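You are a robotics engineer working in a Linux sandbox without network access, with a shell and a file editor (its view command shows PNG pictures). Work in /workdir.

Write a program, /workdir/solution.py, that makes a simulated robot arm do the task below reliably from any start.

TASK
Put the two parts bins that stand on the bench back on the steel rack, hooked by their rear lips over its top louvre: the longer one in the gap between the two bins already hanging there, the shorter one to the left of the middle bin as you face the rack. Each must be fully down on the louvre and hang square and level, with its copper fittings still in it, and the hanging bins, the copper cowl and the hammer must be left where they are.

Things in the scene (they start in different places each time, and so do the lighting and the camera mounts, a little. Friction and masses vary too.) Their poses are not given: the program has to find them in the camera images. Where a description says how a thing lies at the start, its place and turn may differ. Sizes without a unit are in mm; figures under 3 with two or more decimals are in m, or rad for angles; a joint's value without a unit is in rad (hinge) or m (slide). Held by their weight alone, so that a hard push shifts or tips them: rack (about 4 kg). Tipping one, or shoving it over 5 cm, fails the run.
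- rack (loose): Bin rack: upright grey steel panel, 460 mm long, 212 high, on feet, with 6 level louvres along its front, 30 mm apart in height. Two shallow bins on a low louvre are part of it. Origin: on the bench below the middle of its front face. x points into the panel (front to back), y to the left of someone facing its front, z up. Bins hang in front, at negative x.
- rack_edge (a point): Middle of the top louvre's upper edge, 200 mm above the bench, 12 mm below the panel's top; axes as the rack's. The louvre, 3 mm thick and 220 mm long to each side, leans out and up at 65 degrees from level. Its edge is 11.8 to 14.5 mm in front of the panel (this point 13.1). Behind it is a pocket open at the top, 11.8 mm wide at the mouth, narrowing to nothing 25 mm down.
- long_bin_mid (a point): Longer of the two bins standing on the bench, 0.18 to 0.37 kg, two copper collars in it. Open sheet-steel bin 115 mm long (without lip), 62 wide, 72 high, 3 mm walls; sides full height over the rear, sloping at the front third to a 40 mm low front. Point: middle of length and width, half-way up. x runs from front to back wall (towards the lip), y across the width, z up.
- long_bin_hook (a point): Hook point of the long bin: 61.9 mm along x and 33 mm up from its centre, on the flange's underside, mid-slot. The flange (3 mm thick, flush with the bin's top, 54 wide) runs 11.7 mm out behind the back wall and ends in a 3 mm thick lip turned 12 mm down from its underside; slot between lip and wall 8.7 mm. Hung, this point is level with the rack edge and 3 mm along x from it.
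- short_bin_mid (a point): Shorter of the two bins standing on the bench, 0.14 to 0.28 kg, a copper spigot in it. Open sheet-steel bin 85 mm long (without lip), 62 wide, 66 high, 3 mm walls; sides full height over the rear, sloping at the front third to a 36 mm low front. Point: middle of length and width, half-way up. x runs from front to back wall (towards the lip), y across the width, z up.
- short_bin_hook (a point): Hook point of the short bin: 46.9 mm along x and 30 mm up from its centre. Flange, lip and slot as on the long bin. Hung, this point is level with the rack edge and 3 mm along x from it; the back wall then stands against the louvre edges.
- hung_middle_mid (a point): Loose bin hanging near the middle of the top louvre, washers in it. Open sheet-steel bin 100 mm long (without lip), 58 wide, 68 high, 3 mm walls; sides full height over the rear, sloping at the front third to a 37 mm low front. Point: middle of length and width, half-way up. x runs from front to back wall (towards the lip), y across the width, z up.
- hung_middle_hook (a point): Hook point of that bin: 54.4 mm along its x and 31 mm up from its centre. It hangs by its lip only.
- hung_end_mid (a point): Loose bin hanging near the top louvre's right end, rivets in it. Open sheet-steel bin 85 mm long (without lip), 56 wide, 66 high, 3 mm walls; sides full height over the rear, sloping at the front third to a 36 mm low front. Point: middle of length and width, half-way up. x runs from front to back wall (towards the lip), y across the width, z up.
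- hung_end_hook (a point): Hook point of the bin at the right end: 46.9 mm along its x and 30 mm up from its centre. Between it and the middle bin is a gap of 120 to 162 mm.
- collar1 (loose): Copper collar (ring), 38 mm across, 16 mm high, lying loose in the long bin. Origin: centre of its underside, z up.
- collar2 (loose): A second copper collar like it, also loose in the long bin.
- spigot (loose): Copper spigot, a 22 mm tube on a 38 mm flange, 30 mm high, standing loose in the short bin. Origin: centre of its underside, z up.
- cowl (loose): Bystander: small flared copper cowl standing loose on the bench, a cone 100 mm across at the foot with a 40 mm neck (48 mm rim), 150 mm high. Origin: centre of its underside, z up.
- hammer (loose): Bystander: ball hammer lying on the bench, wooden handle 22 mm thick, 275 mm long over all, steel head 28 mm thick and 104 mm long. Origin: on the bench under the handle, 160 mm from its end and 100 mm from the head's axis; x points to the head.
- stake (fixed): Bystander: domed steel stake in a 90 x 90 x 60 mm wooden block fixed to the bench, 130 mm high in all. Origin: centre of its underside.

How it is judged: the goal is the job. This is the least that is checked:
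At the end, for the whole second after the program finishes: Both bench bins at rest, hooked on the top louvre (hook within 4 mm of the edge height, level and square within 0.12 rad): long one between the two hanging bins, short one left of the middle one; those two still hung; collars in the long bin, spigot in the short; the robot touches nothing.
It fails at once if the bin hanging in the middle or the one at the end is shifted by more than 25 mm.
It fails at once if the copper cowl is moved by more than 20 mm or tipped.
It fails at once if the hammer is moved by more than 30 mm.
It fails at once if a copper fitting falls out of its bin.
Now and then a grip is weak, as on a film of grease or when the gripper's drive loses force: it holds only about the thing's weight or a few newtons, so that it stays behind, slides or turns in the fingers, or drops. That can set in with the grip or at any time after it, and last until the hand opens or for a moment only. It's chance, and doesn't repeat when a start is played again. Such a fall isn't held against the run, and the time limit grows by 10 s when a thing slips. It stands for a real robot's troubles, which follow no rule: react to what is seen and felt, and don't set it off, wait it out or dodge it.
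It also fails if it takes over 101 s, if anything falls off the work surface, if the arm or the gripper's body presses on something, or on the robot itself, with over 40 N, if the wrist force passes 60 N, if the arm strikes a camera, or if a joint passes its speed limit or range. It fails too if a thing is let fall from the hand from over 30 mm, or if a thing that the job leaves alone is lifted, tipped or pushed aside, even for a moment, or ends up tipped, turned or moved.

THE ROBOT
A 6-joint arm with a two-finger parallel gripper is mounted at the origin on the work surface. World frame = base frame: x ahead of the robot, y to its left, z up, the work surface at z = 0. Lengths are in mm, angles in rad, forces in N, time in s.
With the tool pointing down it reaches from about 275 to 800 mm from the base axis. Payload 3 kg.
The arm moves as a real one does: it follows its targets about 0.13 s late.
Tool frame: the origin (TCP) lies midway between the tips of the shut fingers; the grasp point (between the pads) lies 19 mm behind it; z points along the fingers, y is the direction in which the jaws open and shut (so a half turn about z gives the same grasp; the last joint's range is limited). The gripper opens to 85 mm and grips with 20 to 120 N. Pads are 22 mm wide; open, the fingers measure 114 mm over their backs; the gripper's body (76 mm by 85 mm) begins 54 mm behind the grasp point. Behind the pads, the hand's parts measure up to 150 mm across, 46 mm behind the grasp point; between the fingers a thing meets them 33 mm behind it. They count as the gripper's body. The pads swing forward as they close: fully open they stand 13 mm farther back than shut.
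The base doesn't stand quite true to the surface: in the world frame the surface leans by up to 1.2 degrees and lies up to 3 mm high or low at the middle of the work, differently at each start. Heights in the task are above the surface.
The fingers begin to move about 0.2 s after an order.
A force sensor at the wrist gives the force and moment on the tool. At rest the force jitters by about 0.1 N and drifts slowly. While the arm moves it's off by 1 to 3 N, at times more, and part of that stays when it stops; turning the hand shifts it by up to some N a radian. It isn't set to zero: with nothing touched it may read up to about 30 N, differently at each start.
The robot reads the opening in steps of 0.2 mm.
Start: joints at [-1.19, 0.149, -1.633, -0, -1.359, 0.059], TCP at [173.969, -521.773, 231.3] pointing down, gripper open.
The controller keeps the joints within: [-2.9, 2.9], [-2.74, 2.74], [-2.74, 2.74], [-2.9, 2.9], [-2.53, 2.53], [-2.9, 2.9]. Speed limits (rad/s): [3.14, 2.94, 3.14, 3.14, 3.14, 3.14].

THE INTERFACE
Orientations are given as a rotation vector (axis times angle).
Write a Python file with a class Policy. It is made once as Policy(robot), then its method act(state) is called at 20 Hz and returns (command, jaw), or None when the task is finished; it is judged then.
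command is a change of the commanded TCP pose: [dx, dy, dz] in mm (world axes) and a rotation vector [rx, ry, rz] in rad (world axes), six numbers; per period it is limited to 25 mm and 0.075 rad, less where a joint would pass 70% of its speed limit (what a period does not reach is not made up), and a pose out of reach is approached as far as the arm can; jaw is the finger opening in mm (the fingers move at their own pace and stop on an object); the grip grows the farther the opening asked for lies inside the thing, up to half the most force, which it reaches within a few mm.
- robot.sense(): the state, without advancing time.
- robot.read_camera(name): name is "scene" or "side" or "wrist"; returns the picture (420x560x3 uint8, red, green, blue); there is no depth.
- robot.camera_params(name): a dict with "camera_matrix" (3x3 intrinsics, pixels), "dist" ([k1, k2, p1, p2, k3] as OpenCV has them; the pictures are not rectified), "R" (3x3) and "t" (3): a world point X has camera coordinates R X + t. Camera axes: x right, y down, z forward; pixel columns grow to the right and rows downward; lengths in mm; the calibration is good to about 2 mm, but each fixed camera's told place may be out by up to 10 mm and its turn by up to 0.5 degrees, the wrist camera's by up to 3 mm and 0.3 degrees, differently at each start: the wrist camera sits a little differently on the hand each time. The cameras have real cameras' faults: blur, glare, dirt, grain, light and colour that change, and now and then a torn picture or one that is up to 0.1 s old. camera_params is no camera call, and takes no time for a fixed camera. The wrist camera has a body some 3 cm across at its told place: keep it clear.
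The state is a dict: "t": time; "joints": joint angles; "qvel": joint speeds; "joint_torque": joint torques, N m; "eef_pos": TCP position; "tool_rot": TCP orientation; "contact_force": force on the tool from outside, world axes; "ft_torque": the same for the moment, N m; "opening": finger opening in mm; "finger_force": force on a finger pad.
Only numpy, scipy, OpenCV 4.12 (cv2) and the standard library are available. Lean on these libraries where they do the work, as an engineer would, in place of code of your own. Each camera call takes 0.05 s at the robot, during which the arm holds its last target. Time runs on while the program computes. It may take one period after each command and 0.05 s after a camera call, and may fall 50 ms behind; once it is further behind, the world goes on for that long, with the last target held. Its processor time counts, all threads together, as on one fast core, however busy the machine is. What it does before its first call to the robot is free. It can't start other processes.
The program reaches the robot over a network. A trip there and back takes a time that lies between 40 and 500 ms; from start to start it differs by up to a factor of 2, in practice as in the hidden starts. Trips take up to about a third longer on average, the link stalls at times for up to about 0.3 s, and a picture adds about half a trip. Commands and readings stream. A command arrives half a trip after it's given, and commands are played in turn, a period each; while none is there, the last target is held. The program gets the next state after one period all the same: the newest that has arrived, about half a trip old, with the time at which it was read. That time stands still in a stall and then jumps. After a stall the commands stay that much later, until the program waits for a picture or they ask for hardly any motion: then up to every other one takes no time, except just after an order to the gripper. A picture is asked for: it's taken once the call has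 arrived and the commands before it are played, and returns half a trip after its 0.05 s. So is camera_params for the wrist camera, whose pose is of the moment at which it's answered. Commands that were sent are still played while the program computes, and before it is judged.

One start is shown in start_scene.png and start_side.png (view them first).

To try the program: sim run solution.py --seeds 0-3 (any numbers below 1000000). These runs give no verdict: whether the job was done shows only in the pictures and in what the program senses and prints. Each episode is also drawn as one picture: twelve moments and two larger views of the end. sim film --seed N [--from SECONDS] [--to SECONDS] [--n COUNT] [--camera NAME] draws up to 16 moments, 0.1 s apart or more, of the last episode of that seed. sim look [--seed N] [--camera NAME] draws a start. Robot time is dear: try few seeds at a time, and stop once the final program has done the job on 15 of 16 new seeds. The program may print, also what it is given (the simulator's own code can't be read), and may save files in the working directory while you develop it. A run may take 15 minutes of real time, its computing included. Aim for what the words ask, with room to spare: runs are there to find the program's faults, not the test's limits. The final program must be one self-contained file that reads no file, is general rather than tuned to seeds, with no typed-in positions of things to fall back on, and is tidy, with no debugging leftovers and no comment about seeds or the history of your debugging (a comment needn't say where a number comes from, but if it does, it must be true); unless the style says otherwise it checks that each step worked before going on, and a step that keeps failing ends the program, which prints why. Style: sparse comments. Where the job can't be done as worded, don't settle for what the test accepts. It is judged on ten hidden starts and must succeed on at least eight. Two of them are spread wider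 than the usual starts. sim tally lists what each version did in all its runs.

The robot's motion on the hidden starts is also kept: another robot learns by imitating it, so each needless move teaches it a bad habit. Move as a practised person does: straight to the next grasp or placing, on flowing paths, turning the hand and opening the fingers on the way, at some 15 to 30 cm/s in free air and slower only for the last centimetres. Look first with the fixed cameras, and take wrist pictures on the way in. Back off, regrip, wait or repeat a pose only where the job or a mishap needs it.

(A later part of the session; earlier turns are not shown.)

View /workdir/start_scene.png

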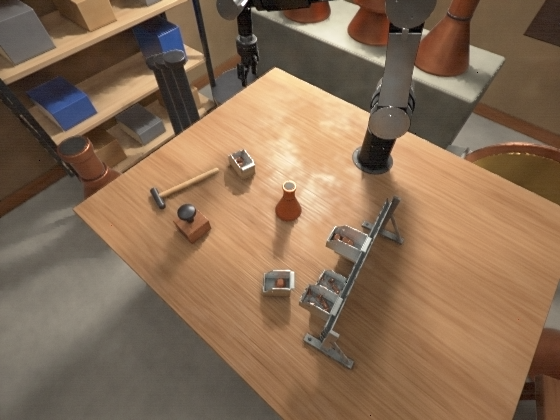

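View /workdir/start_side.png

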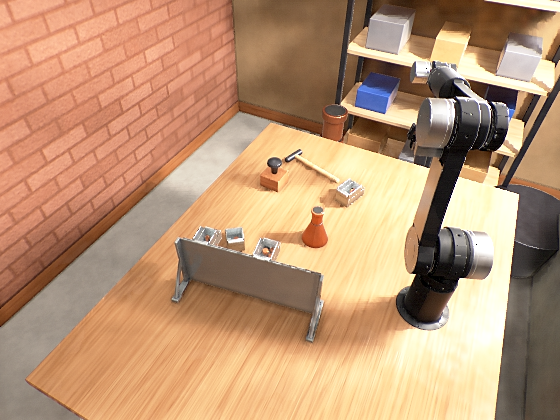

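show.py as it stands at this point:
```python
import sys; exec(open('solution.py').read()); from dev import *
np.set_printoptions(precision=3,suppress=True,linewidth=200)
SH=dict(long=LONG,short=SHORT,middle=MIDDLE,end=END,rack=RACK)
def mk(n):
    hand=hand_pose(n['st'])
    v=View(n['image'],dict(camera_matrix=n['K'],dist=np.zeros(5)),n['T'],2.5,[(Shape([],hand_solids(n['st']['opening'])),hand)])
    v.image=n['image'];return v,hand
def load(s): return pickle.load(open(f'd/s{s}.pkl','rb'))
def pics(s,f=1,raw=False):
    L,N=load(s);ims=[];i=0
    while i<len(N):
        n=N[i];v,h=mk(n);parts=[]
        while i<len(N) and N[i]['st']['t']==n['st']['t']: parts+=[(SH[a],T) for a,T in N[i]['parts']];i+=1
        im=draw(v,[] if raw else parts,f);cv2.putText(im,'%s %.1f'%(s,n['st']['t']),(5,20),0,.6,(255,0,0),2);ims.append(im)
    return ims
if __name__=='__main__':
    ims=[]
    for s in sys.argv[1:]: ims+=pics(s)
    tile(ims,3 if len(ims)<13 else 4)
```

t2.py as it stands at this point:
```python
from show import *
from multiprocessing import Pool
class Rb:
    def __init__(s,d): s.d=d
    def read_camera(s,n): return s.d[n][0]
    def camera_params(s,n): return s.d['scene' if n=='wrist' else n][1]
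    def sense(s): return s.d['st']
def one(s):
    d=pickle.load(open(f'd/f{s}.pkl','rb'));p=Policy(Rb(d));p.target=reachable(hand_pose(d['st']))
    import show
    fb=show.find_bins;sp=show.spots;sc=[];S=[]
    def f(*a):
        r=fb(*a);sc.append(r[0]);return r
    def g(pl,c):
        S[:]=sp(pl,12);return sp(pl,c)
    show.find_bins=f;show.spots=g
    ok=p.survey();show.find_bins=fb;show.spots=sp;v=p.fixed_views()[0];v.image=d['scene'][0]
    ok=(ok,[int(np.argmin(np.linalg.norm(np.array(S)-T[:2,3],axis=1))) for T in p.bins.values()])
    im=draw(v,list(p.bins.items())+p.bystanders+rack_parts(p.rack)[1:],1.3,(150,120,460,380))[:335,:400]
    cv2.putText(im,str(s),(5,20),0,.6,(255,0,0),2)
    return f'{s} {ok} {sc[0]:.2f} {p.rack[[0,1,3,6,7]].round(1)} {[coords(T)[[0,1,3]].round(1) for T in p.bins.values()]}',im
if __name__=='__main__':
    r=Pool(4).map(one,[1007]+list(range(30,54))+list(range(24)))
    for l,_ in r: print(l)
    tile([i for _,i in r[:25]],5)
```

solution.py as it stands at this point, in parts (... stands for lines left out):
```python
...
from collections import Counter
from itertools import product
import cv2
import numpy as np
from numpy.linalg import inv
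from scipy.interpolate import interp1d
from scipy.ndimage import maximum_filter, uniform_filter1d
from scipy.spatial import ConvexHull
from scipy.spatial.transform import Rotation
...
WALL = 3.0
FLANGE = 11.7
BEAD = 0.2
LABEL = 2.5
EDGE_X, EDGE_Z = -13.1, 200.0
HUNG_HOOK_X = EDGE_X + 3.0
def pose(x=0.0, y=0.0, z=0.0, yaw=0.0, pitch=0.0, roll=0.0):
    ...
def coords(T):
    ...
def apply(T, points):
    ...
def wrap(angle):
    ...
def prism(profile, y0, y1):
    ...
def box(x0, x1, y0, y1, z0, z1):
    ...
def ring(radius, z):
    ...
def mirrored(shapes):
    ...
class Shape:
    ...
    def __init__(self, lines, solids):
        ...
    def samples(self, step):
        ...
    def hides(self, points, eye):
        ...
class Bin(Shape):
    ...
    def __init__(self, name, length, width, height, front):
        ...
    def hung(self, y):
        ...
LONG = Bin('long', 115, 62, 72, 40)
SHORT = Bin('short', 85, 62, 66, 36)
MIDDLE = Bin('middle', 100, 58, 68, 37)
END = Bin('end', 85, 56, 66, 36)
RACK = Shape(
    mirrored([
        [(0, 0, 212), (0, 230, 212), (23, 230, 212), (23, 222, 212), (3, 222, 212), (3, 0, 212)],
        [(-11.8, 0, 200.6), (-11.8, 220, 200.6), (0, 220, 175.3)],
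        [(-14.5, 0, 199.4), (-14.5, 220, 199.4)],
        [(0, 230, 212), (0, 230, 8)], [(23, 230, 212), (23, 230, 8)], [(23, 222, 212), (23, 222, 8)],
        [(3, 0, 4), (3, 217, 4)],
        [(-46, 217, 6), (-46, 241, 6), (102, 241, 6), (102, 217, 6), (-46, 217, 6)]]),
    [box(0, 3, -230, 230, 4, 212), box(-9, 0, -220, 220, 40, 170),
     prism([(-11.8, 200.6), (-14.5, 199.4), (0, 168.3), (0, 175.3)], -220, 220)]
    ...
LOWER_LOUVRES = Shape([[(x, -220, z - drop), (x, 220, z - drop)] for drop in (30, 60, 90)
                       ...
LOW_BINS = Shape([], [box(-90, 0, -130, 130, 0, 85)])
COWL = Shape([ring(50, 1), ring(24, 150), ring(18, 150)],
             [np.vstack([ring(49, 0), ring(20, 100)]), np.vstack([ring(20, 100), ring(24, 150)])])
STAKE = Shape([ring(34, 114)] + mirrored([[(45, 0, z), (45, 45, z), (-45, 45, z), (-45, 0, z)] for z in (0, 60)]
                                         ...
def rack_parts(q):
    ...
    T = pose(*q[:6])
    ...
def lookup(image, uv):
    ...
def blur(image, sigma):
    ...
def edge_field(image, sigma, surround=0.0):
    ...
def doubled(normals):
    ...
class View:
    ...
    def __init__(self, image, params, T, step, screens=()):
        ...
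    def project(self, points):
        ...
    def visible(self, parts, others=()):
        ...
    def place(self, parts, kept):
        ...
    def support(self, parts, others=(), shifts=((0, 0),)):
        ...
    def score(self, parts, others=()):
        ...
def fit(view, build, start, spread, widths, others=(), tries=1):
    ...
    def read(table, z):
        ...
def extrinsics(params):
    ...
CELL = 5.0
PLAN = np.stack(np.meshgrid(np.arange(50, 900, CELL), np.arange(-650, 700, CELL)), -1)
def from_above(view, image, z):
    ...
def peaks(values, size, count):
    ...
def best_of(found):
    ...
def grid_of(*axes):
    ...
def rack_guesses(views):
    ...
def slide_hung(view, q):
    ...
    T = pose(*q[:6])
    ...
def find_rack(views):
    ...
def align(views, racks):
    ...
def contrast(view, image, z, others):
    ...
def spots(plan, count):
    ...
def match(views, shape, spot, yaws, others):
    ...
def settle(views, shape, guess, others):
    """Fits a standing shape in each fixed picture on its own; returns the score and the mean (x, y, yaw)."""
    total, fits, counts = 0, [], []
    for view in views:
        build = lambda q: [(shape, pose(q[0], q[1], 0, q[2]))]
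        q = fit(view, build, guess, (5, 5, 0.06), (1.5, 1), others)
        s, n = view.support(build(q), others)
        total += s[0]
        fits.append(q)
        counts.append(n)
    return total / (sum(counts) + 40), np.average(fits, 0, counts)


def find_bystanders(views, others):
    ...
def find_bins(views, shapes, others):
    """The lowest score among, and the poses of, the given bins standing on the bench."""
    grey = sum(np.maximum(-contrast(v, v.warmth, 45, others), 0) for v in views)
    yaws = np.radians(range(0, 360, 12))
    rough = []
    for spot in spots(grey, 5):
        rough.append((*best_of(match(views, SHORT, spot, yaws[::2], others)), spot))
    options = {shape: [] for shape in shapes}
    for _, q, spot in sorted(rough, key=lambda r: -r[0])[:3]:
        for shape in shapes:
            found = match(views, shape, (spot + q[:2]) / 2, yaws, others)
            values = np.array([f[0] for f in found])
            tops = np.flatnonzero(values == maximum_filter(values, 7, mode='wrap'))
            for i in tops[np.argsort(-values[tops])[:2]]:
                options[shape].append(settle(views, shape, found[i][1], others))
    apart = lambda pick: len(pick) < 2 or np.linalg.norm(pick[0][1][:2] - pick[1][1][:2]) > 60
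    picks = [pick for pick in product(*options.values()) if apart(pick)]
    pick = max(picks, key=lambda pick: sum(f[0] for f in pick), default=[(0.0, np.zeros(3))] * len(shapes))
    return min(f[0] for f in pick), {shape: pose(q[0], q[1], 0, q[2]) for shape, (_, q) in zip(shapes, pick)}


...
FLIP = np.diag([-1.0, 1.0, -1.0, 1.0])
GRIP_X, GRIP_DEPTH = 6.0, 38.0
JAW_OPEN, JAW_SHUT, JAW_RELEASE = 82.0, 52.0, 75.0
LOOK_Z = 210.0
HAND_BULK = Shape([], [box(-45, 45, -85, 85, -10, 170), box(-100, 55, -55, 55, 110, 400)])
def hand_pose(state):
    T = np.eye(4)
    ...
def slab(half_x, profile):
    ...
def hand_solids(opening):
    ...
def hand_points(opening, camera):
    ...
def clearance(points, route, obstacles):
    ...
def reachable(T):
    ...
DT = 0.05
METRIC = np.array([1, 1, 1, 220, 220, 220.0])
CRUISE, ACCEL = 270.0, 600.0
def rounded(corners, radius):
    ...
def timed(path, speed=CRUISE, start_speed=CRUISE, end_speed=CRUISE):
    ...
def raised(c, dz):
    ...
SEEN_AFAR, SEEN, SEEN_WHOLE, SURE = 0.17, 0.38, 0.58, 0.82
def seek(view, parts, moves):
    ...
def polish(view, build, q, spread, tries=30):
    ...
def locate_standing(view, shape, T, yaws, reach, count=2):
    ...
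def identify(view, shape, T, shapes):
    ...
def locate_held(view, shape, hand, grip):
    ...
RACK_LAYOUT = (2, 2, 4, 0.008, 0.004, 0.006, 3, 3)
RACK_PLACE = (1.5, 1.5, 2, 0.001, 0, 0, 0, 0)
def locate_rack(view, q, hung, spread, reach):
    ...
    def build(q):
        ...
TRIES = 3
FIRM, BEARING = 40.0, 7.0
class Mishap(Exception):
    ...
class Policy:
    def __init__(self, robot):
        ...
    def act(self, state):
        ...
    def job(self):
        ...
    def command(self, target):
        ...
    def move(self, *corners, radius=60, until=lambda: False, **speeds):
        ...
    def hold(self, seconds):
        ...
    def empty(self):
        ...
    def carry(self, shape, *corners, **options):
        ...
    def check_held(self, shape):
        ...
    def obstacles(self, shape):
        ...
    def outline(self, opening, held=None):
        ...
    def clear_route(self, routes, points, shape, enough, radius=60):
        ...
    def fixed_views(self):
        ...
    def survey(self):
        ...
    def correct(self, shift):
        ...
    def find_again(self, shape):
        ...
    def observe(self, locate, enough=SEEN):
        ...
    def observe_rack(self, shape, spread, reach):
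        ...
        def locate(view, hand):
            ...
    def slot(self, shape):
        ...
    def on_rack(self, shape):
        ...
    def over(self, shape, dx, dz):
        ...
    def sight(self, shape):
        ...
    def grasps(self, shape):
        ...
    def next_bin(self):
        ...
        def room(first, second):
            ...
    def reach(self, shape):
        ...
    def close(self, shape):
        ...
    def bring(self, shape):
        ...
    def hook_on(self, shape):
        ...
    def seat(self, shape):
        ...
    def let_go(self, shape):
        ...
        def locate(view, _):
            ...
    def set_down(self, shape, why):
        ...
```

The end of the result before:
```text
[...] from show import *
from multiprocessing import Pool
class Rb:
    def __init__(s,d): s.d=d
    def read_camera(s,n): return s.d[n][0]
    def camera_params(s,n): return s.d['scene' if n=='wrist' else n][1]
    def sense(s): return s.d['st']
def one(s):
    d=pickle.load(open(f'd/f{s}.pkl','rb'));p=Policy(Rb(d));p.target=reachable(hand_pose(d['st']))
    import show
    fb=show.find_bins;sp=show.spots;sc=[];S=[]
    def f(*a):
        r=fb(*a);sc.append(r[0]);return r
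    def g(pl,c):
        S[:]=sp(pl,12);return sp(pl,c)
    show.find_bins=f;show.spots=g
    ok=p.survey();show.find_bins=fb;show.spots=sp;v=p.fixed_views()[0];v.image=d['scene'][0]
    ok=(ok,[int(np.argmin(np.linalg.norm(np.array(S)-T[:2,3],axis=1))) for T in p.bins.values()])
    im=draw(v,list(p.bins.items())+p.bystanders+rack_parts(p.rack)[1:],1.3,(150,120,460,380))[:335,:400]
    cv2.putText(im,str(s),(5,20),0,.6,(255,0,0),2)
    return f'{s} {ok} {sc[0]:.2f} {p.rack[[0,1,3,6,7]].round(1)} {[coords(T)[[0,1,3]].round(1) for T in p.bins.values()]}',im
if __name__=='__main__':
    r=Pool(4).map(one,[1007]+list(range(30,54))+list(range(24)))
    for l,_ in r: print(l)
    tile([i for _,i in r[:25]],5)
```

```bash
cd /workdir && cat > t15.py <<'E'
from show import *
import show, time
from t2 import Rb
s=int(sys.argv[1])
d=pickle.load(open(f'd/f{s}.pkl','rb'));p=Policy(Rb(d));p.target=reachable(hand_pose(d['st']))
A=[]
fb=show.find_bins
def f(*a):
    A[:]=a;t=time.time();r=fb(*a);print('t',time.time()-t);return r
show.find_bins=f
p.survey()
views,shapes,others=A
gs=[np.maximum(-contrast(v, v.warmth, 45, others), 0) for v in views]
yaws = np.radians(range(0, 360, 12))
for sp in spots(sum(gs),12):
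    r=best_of(match(views, SHORT, sp, yaws[::2], others)); print(sp,round(r[0],3),r[1].round(1),[round(match([v],SHORT,r[1][:2],r[1][2:],others)[0][0],2) for v in views])
print(best_of(match(views, LONG, np.array([476,-222.]), yaws, others)))
q=best_of(match(views, LONG, np.array([476,-222.]), yaws, others))[1]
print(settle(views,LONG,q,others))
top=np.hstack([d['scene'][0],d['side'][0]])[...,::-1]
bot=np.hstack([cv2.resize(np.clip(g*600,0,255).astype(np.uint8).T,(560,420)) for g in gs])
cv2.imwrite('v.png',np.vstack([top,np.dstack([bot]*3)]))
E
OMP_NUM_THREADS=1 python3 t15.py 1007
```

View /workdir/v.png

```text
t 1.2024931907653809
[680.   5.] 0.313 [656.    5.    1.7] [np.float64(0.33), np.float64(0.24)]
[ 495. -250.] 0.188 [ 487.  -234.     2.5] [np.float64(0.15), np.float64(0.17)]
[ 445. -235.] 0.146 [ 457.  -211.     2.9] [np.float64(0.14), np.float64(0.2)]
[  90. -595.] 0.213 [  94.  -623.     1.7] [np.float64(0.06), np.float64(0.38)]
[  90. -510.] 0.211 [  86.  -518.     1.7] [np.float64(0.0), np.float64(0.37)]
[ 675. -415.] 0.115 [ 651.  -439.     3.4] [np.float64(0.15), np.float64(0.09)]
[  50. -445.] 0.181 [  82.  -437.     1.7] [np.float64(0.0), np.float64(0.34)]
[625. 450.] 0.088 [617.  454.    4.6] [np.float64(0.11), np.float64(0.08)]
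[185. 380.] 0.116 [213. 376.   0.] [np.float64(0.11), np.float64(0.14)]
[  75. -300.] 0.164 [  67.  -300.     1.7] [np.float64(0.01), np.float64(0.29)]
[485. -15.] 0.147 [489.  -31.    3.8] [np.float64(0.12), np.float64(0.11)]
[ 495. -445.] 0.069 [ 479.  -445.     2.5] [np.float64(0.04), np.float64(0.09)]
(np.float64(0.30937284186406266), array([ 476.   , -222.   ,    2.723]))
(np.float64(0.3156087951438075), array([ 476.976, -221.628,    2.719]))
```

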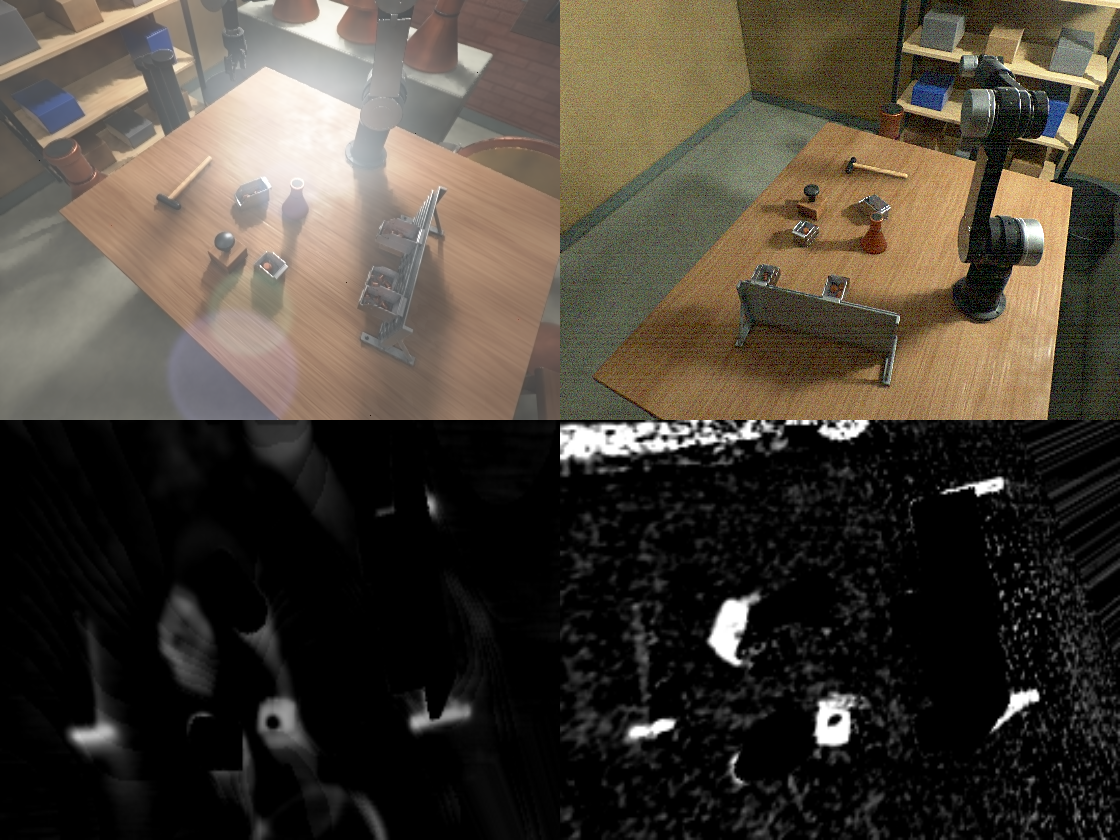

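```bash
cd /workdir && python3 - <<'E'
s=open('solution.py').read()
s=s.replace('''    """Fits a standing shape in each fixed picture on its own; returns the score and the mean (x, y, yaw)."""
    total, fits, counts = 0, [], []
''','''    """Fits a standing shape in each fixed picture; returns a score, less if they disagree, and (x, y, yaw)."""
    sums, fits, counts = [], [], []
''').replace('''        total += s[0]
        fits.append(q)
        counts.append(n)
    return total / (sum(counts) + 40), np.average(fits, 0, counts)
''','''        sums.append(s[0])
        fits.append(q)
        counts.append(n)
    discord = np.ptp(np.divide(sums, counts)) * min(counts)
    return (sum(sums) - 0.5 * discord) / (sum(counts) + 40), np.average(fits, 0, counts)
''').replace('''        rough.append((*best_of(match(views, SHORT, spot, yaws[::2], others)), spot))
''','''        found = [f for shape in shapes for f in match(views, shape, spot, yaws[::2], others)]
        rough.append((*best_of(found), spot))
''')
open('solution.py','w').write(s)
E
cat show.py | head -20; OMP_NUM_THREADS=1 python3 t15.py 1007 | head -1; OMP_NUM_THREADS=1 python3 t2.py
```

View /workdir/v.png

```text
import sys; exec(open('solution.py').read()); from dev import *
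np.set_printoptions(precision=3,suppress=True,linewidth=200)
SH=dict(long=LONG,short=SHORT,middle=MIDDLE,end=END,rack=RACK)
def mk(n):
    hand=hand_pose(n['st'])
    v=View(n['image'],dict(camera_matrix=n['K'],dist=np.zeros(5)),n['T'],2.5,[(Shape([],hand_solids(n['st']['opening'])),hand)])
    v.image=n['image'];return v,hand
def load(s): return pickle.load(open(f'd/s{s}.pkl','rb'))
def pics(s,f=1,raw=False):
    L,N=load(s);ims=[];i=0
    while i<len(N):
        n=N[i];v,h=mk(n);parts=[]
        while i<len(N) and N[i]['st']['t']==n['st']['t']: parts+=[(SH[a],T) for a,T in N[i]['parts']];i+=1
        im=draw(v,[] if raw else parts,f);cv2.putText(im,'%s %.1f'%(s,n['st']['t']),(5,20),0,.6,(255,0,0),2);ims.append(im)
    return ims
if __name__=='__main__':
    ims=[]
    for s in sys.argv[1:]: ims+=pics(s)
    tile(ims,3 if len(ims)<13 else 4)
t 1.6061756610870361
1007 (np.True_, [1, 0]) 0.30 [ 416.2  348.5    1.8   34.  -179.4] [array([ 477.4, -221.8,    2.7]), array([654.9,   4.7,   1.5])]
30 (np.True_, [1, 0]) 0.43 [ 513.5  214.4    1.9   37.9 -165.2] [array([ 571.2, -117.6,    2.5]), array([ 575.2, -333. ,    2.7])]
31 (np.True_, [0, 1]) 0.36 [ 548.   247.2    1.9   22.7 -170.7] [array([ 416.2, -368.5,    1. ]), array([559.9,  44.7,   2.7])]
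32 (np.True_, [0, 3]) 0.38 [ 494.4  278.8    1.8   37.8 -169.9] [array([ 479.8, -160.1,    2. ]), array([548.6,  -2.4,   1.3])]
33 (np.True_, [0, 1]) 0.38 [ 399.3  315.6    1.8   22.6 -170.8] [array([ 356. , -338.9,    2.5]), array([ 685.2, -107.8,    1.7])]
34 (np.True_, [2, 0]) 0.39 [ 447.7  284.3    1.9   35.  -160.6] [array([ 440.2, -250.4,   -3.1]), array([ 548.2, -108.1,    2.9])]
35 (np.True_, [1, 0]) 0.42 [ 456.7  373.5    2.    20.8 -159.4] [array([ 512.2, -351.7,    0.8]), array([493.3,  17.8,   0.8])]
36 (np.True_, [2, 0]) 0.43 [ 500.7  295.8    1.8   26.5 -177.5] [array([583.6, -45.1,   1.4]), array([ 480.8, -262.6,    2.5])]
37 (np.True_, [1, 2]) 0.41 [ 490.   324.2    1.9   25.  -178.1] [array([ 538.8, -107.8,    1.1]), array([ 430.9, -261.4,    1.4])]
38 (np.True_, [1, 0]) 0.42 [ 442.6  219.1    1.9   20.5 -168.7] [array([ 408.2, -397.6,    1.9]), array([595.9, -28.1,   2.7])]
39 (np.True_, [0, 1]) 0.40 [ 420.9  286.     1.8   35.1 -164.7] [array([ 406.8, -279.6,    1.9]), array([514.1, -92.4,   1. ])]
40 (np.True_, [2, 0]) 0.37 [ 503.3  227.7    1.7   35.5 -166.3] [array([477.5, -40.6,   1.5]), array([ 453.3, -358.6,    1. ])]
41 (np.True_, [1, 0]) 0.40 [ 446.7  254.9    2.    24.4 -168.7] [array([555.1,   0.5,   3.1]), array([ 483.4, -315.1,    1. ])]
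42 (np.True_, [2, 0]) 0.25 [ 459.   334.2    1.9   41.3 -169.3] [array([ 434.6, -235.9,    1.3]), array([638.1, -23.8,   2.3])]
43 (np.True_, [0, 1]) 0.34 [ 449.4  153.6    2.    23.7 -170.6] [array([ 531. , -380.5,    0.7]), array([583.1,  12.1,   1.9])]
44 (np.True_, [1, 0]) 0.40 [ 527.2  192.6    2.    35.4 -165.6] [array([624.3, -56.5,   0.8]), array([ 457.8, -344.8,    1.2])]
45 (np.True_, [2, 0]) 0.37 [ 525.6  285.7    2.    33.6 -168.5] [array([ 566.6, -342.6,    1.9]), array([602.6,  80.6,   0.8])]
46 (np.True_, [0, 1]) 0.40 [ 473.8  185.2    1.9   18.2 -165.4] [array([ 577.1, -135.8,    2.5]), array([ 408.6, -298.7,    1.5])]
47 (np.True_, [1, 0]) 0.34 [ 534.2  319.4    1.7   26.6 -173.5] [array([ 573.9, -119.7,    1.7]), array([ 414.6, -379.4,    1.2])]
48 (np.True_, [0, 1]) 0.34 [ 406.8  347.     1.9   34.3 -176.3] [array([ 444.8, -296. ,    1.5]), array([597.3,  82.8,   1.5])]
49 (np.True_, [1, 0]) 0.43 [ 451.   367.3    1.9   21.2 -175.9] [array([510.6, -37.6,   2.1]), array([ 443.5, -203.9,    0.8])]
50 (np.True_, [0, 1]) 0.38 [ 561.6  220.5    2.    30.2 -176.4] [array([ 526. , -344.1,    3.1]), array([539.1, -26.1,   2.1])]
51 (np.True_, [0, 2]) 0.38 [ 526.5  270.7    1.8   23.9 -167.3] [array([472.2, -64.2,   3.1]), array([ 428.8, -328.2,    2.1])]
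52 (np.True_, [0, 1]) 0.47 [ 460.2  253.     1.7   36.7 -160.5] [array([ 445.2, -377.9,    0.8]), array([ 610.4, -102.9,    0.8])]
53 (np.True_, [1, 0]) 0.36 [ 457.1  301.7    2.    31.4 -165.6] [array([568.9, -12.3,   2.5]), array([ 498.7, -227.7,    2.7])]
0 (np.True_, [1, 0]) 0.34 [ 463.4  377.6    1.7   38.8 -159. ] [array([525.9,  41.7,   1.1]), array([ 448.1, -424.7,    1.7])]
1 (np.True_, [0, 2]) 0.45 [ 457.4  421.4    2.    25.1 -179.1] [array([ 432.3, -305.3,    1.8]), array([531.1,   6.9,   1.3])]
2 (np.True_, [1, 0]) 0.40 [ 451.4  300.1    1.7   32.1 -165.8] [array([569. , -34.4,   2.1]), array([ 409.7, -249.6,    1.1])]
3 (np.True_, [1, 0]) 0.36 [ 425.5  367.3    1.9   27.8 -174.9] [array([ 463.2, -380.3,    3. ]), array([ 522.7, -103.4,    1.5])]
4 (np.True_, [1, 0]) 0.32 [ 525.9  259.1    1.7   25.6 -168.1] [array([ 554.4, -305.6,    1.6]), array([546.3, -32.3,   2.1])]
5 (np.True_, [2, 0]) 0.41 [ 486.9  371.2    1.8   30.5 -156.7] [array([485.9,  57.3,   2.7]), array([ 550. , -293.3,    0.8])]
6 (np.True_, [1, 0]) 0.38 [ 467.5  380.8    1.8   32.5 -177.6] [array([ 534. , -165. ,    2.6]), array([ 501.7, -300.7,    1.7])]
7 (np.True_, [1, 0]) 0.46 [ 442.3  408.9    1.8   39.  -168.6] [array([ 459.8, -299.9,    2.1]), array([614.1,   9.6,   3.1])]
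8 (np.True_, [0, 1]) 0.42 [ 456.3  216.3    2.    24.2 -171.6] [array([ 433.7, -399.1,    1.7]), array([532.3, -14.3,   2.3])]
9 (np.True_, [1, 0]) 0.35 [ 481.5  353.     2.    36.9 -168.1] [array([615.1, -64.4,   2.5]), array([ 493.6, -214.5,    2.5])]
10 (np.True_, [0, 1]) 0.33 [ 545.3  238.     1.8   20.9 -159.7] [array([ 446.3, -234.8,    3. ]), array([516.5,  52.3,   2.9])]
11 (np.True_, [1, 0]) 0.46 [ 455.3  255.3    1.7   37.6 -165.3] [array([ 373.2, -407.7,    2.6]), array([515.4,  35.9,   2.1])]
12 (np.True_, [1, 0]) 0.44 [ 395.5  422.2    1.8   23.2 -160.4] [array([558.4,  54.9,   1.8]), array([ 445.7, -419. ,    1.2])]
13 (np.True_, [1, 0]) 0.34 [ 543.5  328.3    1.8   37.5 -158.1] [array([504.6, -67. ,   1.7]), array([ 436.9, -363.1,    1.9])]
14 (np.True_, [1, 0]) 0.42 [ 442.1  399.1    2.    31.  -165. ] [array([ 604.6, -197.7,    1.9]), array([506.7,  67. ,   1.5])]
15 (np.True_, [1, 0]) 0.46 [ 464.5  261.9    1.7   23.6 -156.5] [array([ 558.1, -238.4,    2.8]), array([527.2, -83.5,   2.9])]
16 (np.True_, [1, 0]) 0.35 [ 504.4  332.     1.8   20.6 -161.7] [array([529.8,  42.9,   3.1]), array([ 458.1, -225.8,    1.4])]
17 (np.True_, [0, 2]) 0.42 [ 436.6  208.     1.8   26.9 -179. ] [array([ 402.7, -236.2,    0.8]), array([667.9, -41.6,   1.1])]
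18 (np.True_, [0, 1]) 0.44 [ 482.7  258.5    1.7   32.  -173. ] [array([ 395.7, -366.5,    0.8]), array([668. ,  -3.2,   2.3])]
19 (np.True_, [1, 0]) 0.35 [ 420.2  433.6    1.7   34.9 -159.8] [array([ 353.8, -372.8,    2.1]), array([520.9,  12.6,   2.9])]
20 (np.True_, [1, 0]) 0.41 [ 463.3  346.4    1.9   19.9 -168.8] [array([ 595.3, -205.3,    2.7]), array([ 412.8, -331.5,    0.8])]
21 (np.True_, [1, 0]) 0.30 [ 538.   309.2    1.7   38.  -163.5] [array([ 592.5, -108.6,    2.3]), array([ 455.9, -291.8,    1.5])]
22 (np.True_, [0, 1]) 0.36 [ 496.1  208.4    1.9   36.9 -169.1] [array([ 393.9, -273.1,    2.5]), array([704.5,  28.5,   2.9])]
23 (np.True_, [1, 0]) 0.40 [ 461.6  279.2    1.7   35.1 -168.6] [array([540. ,   9.6,   1.7]), array([ 491.1, -410.1,    2.5])]
```

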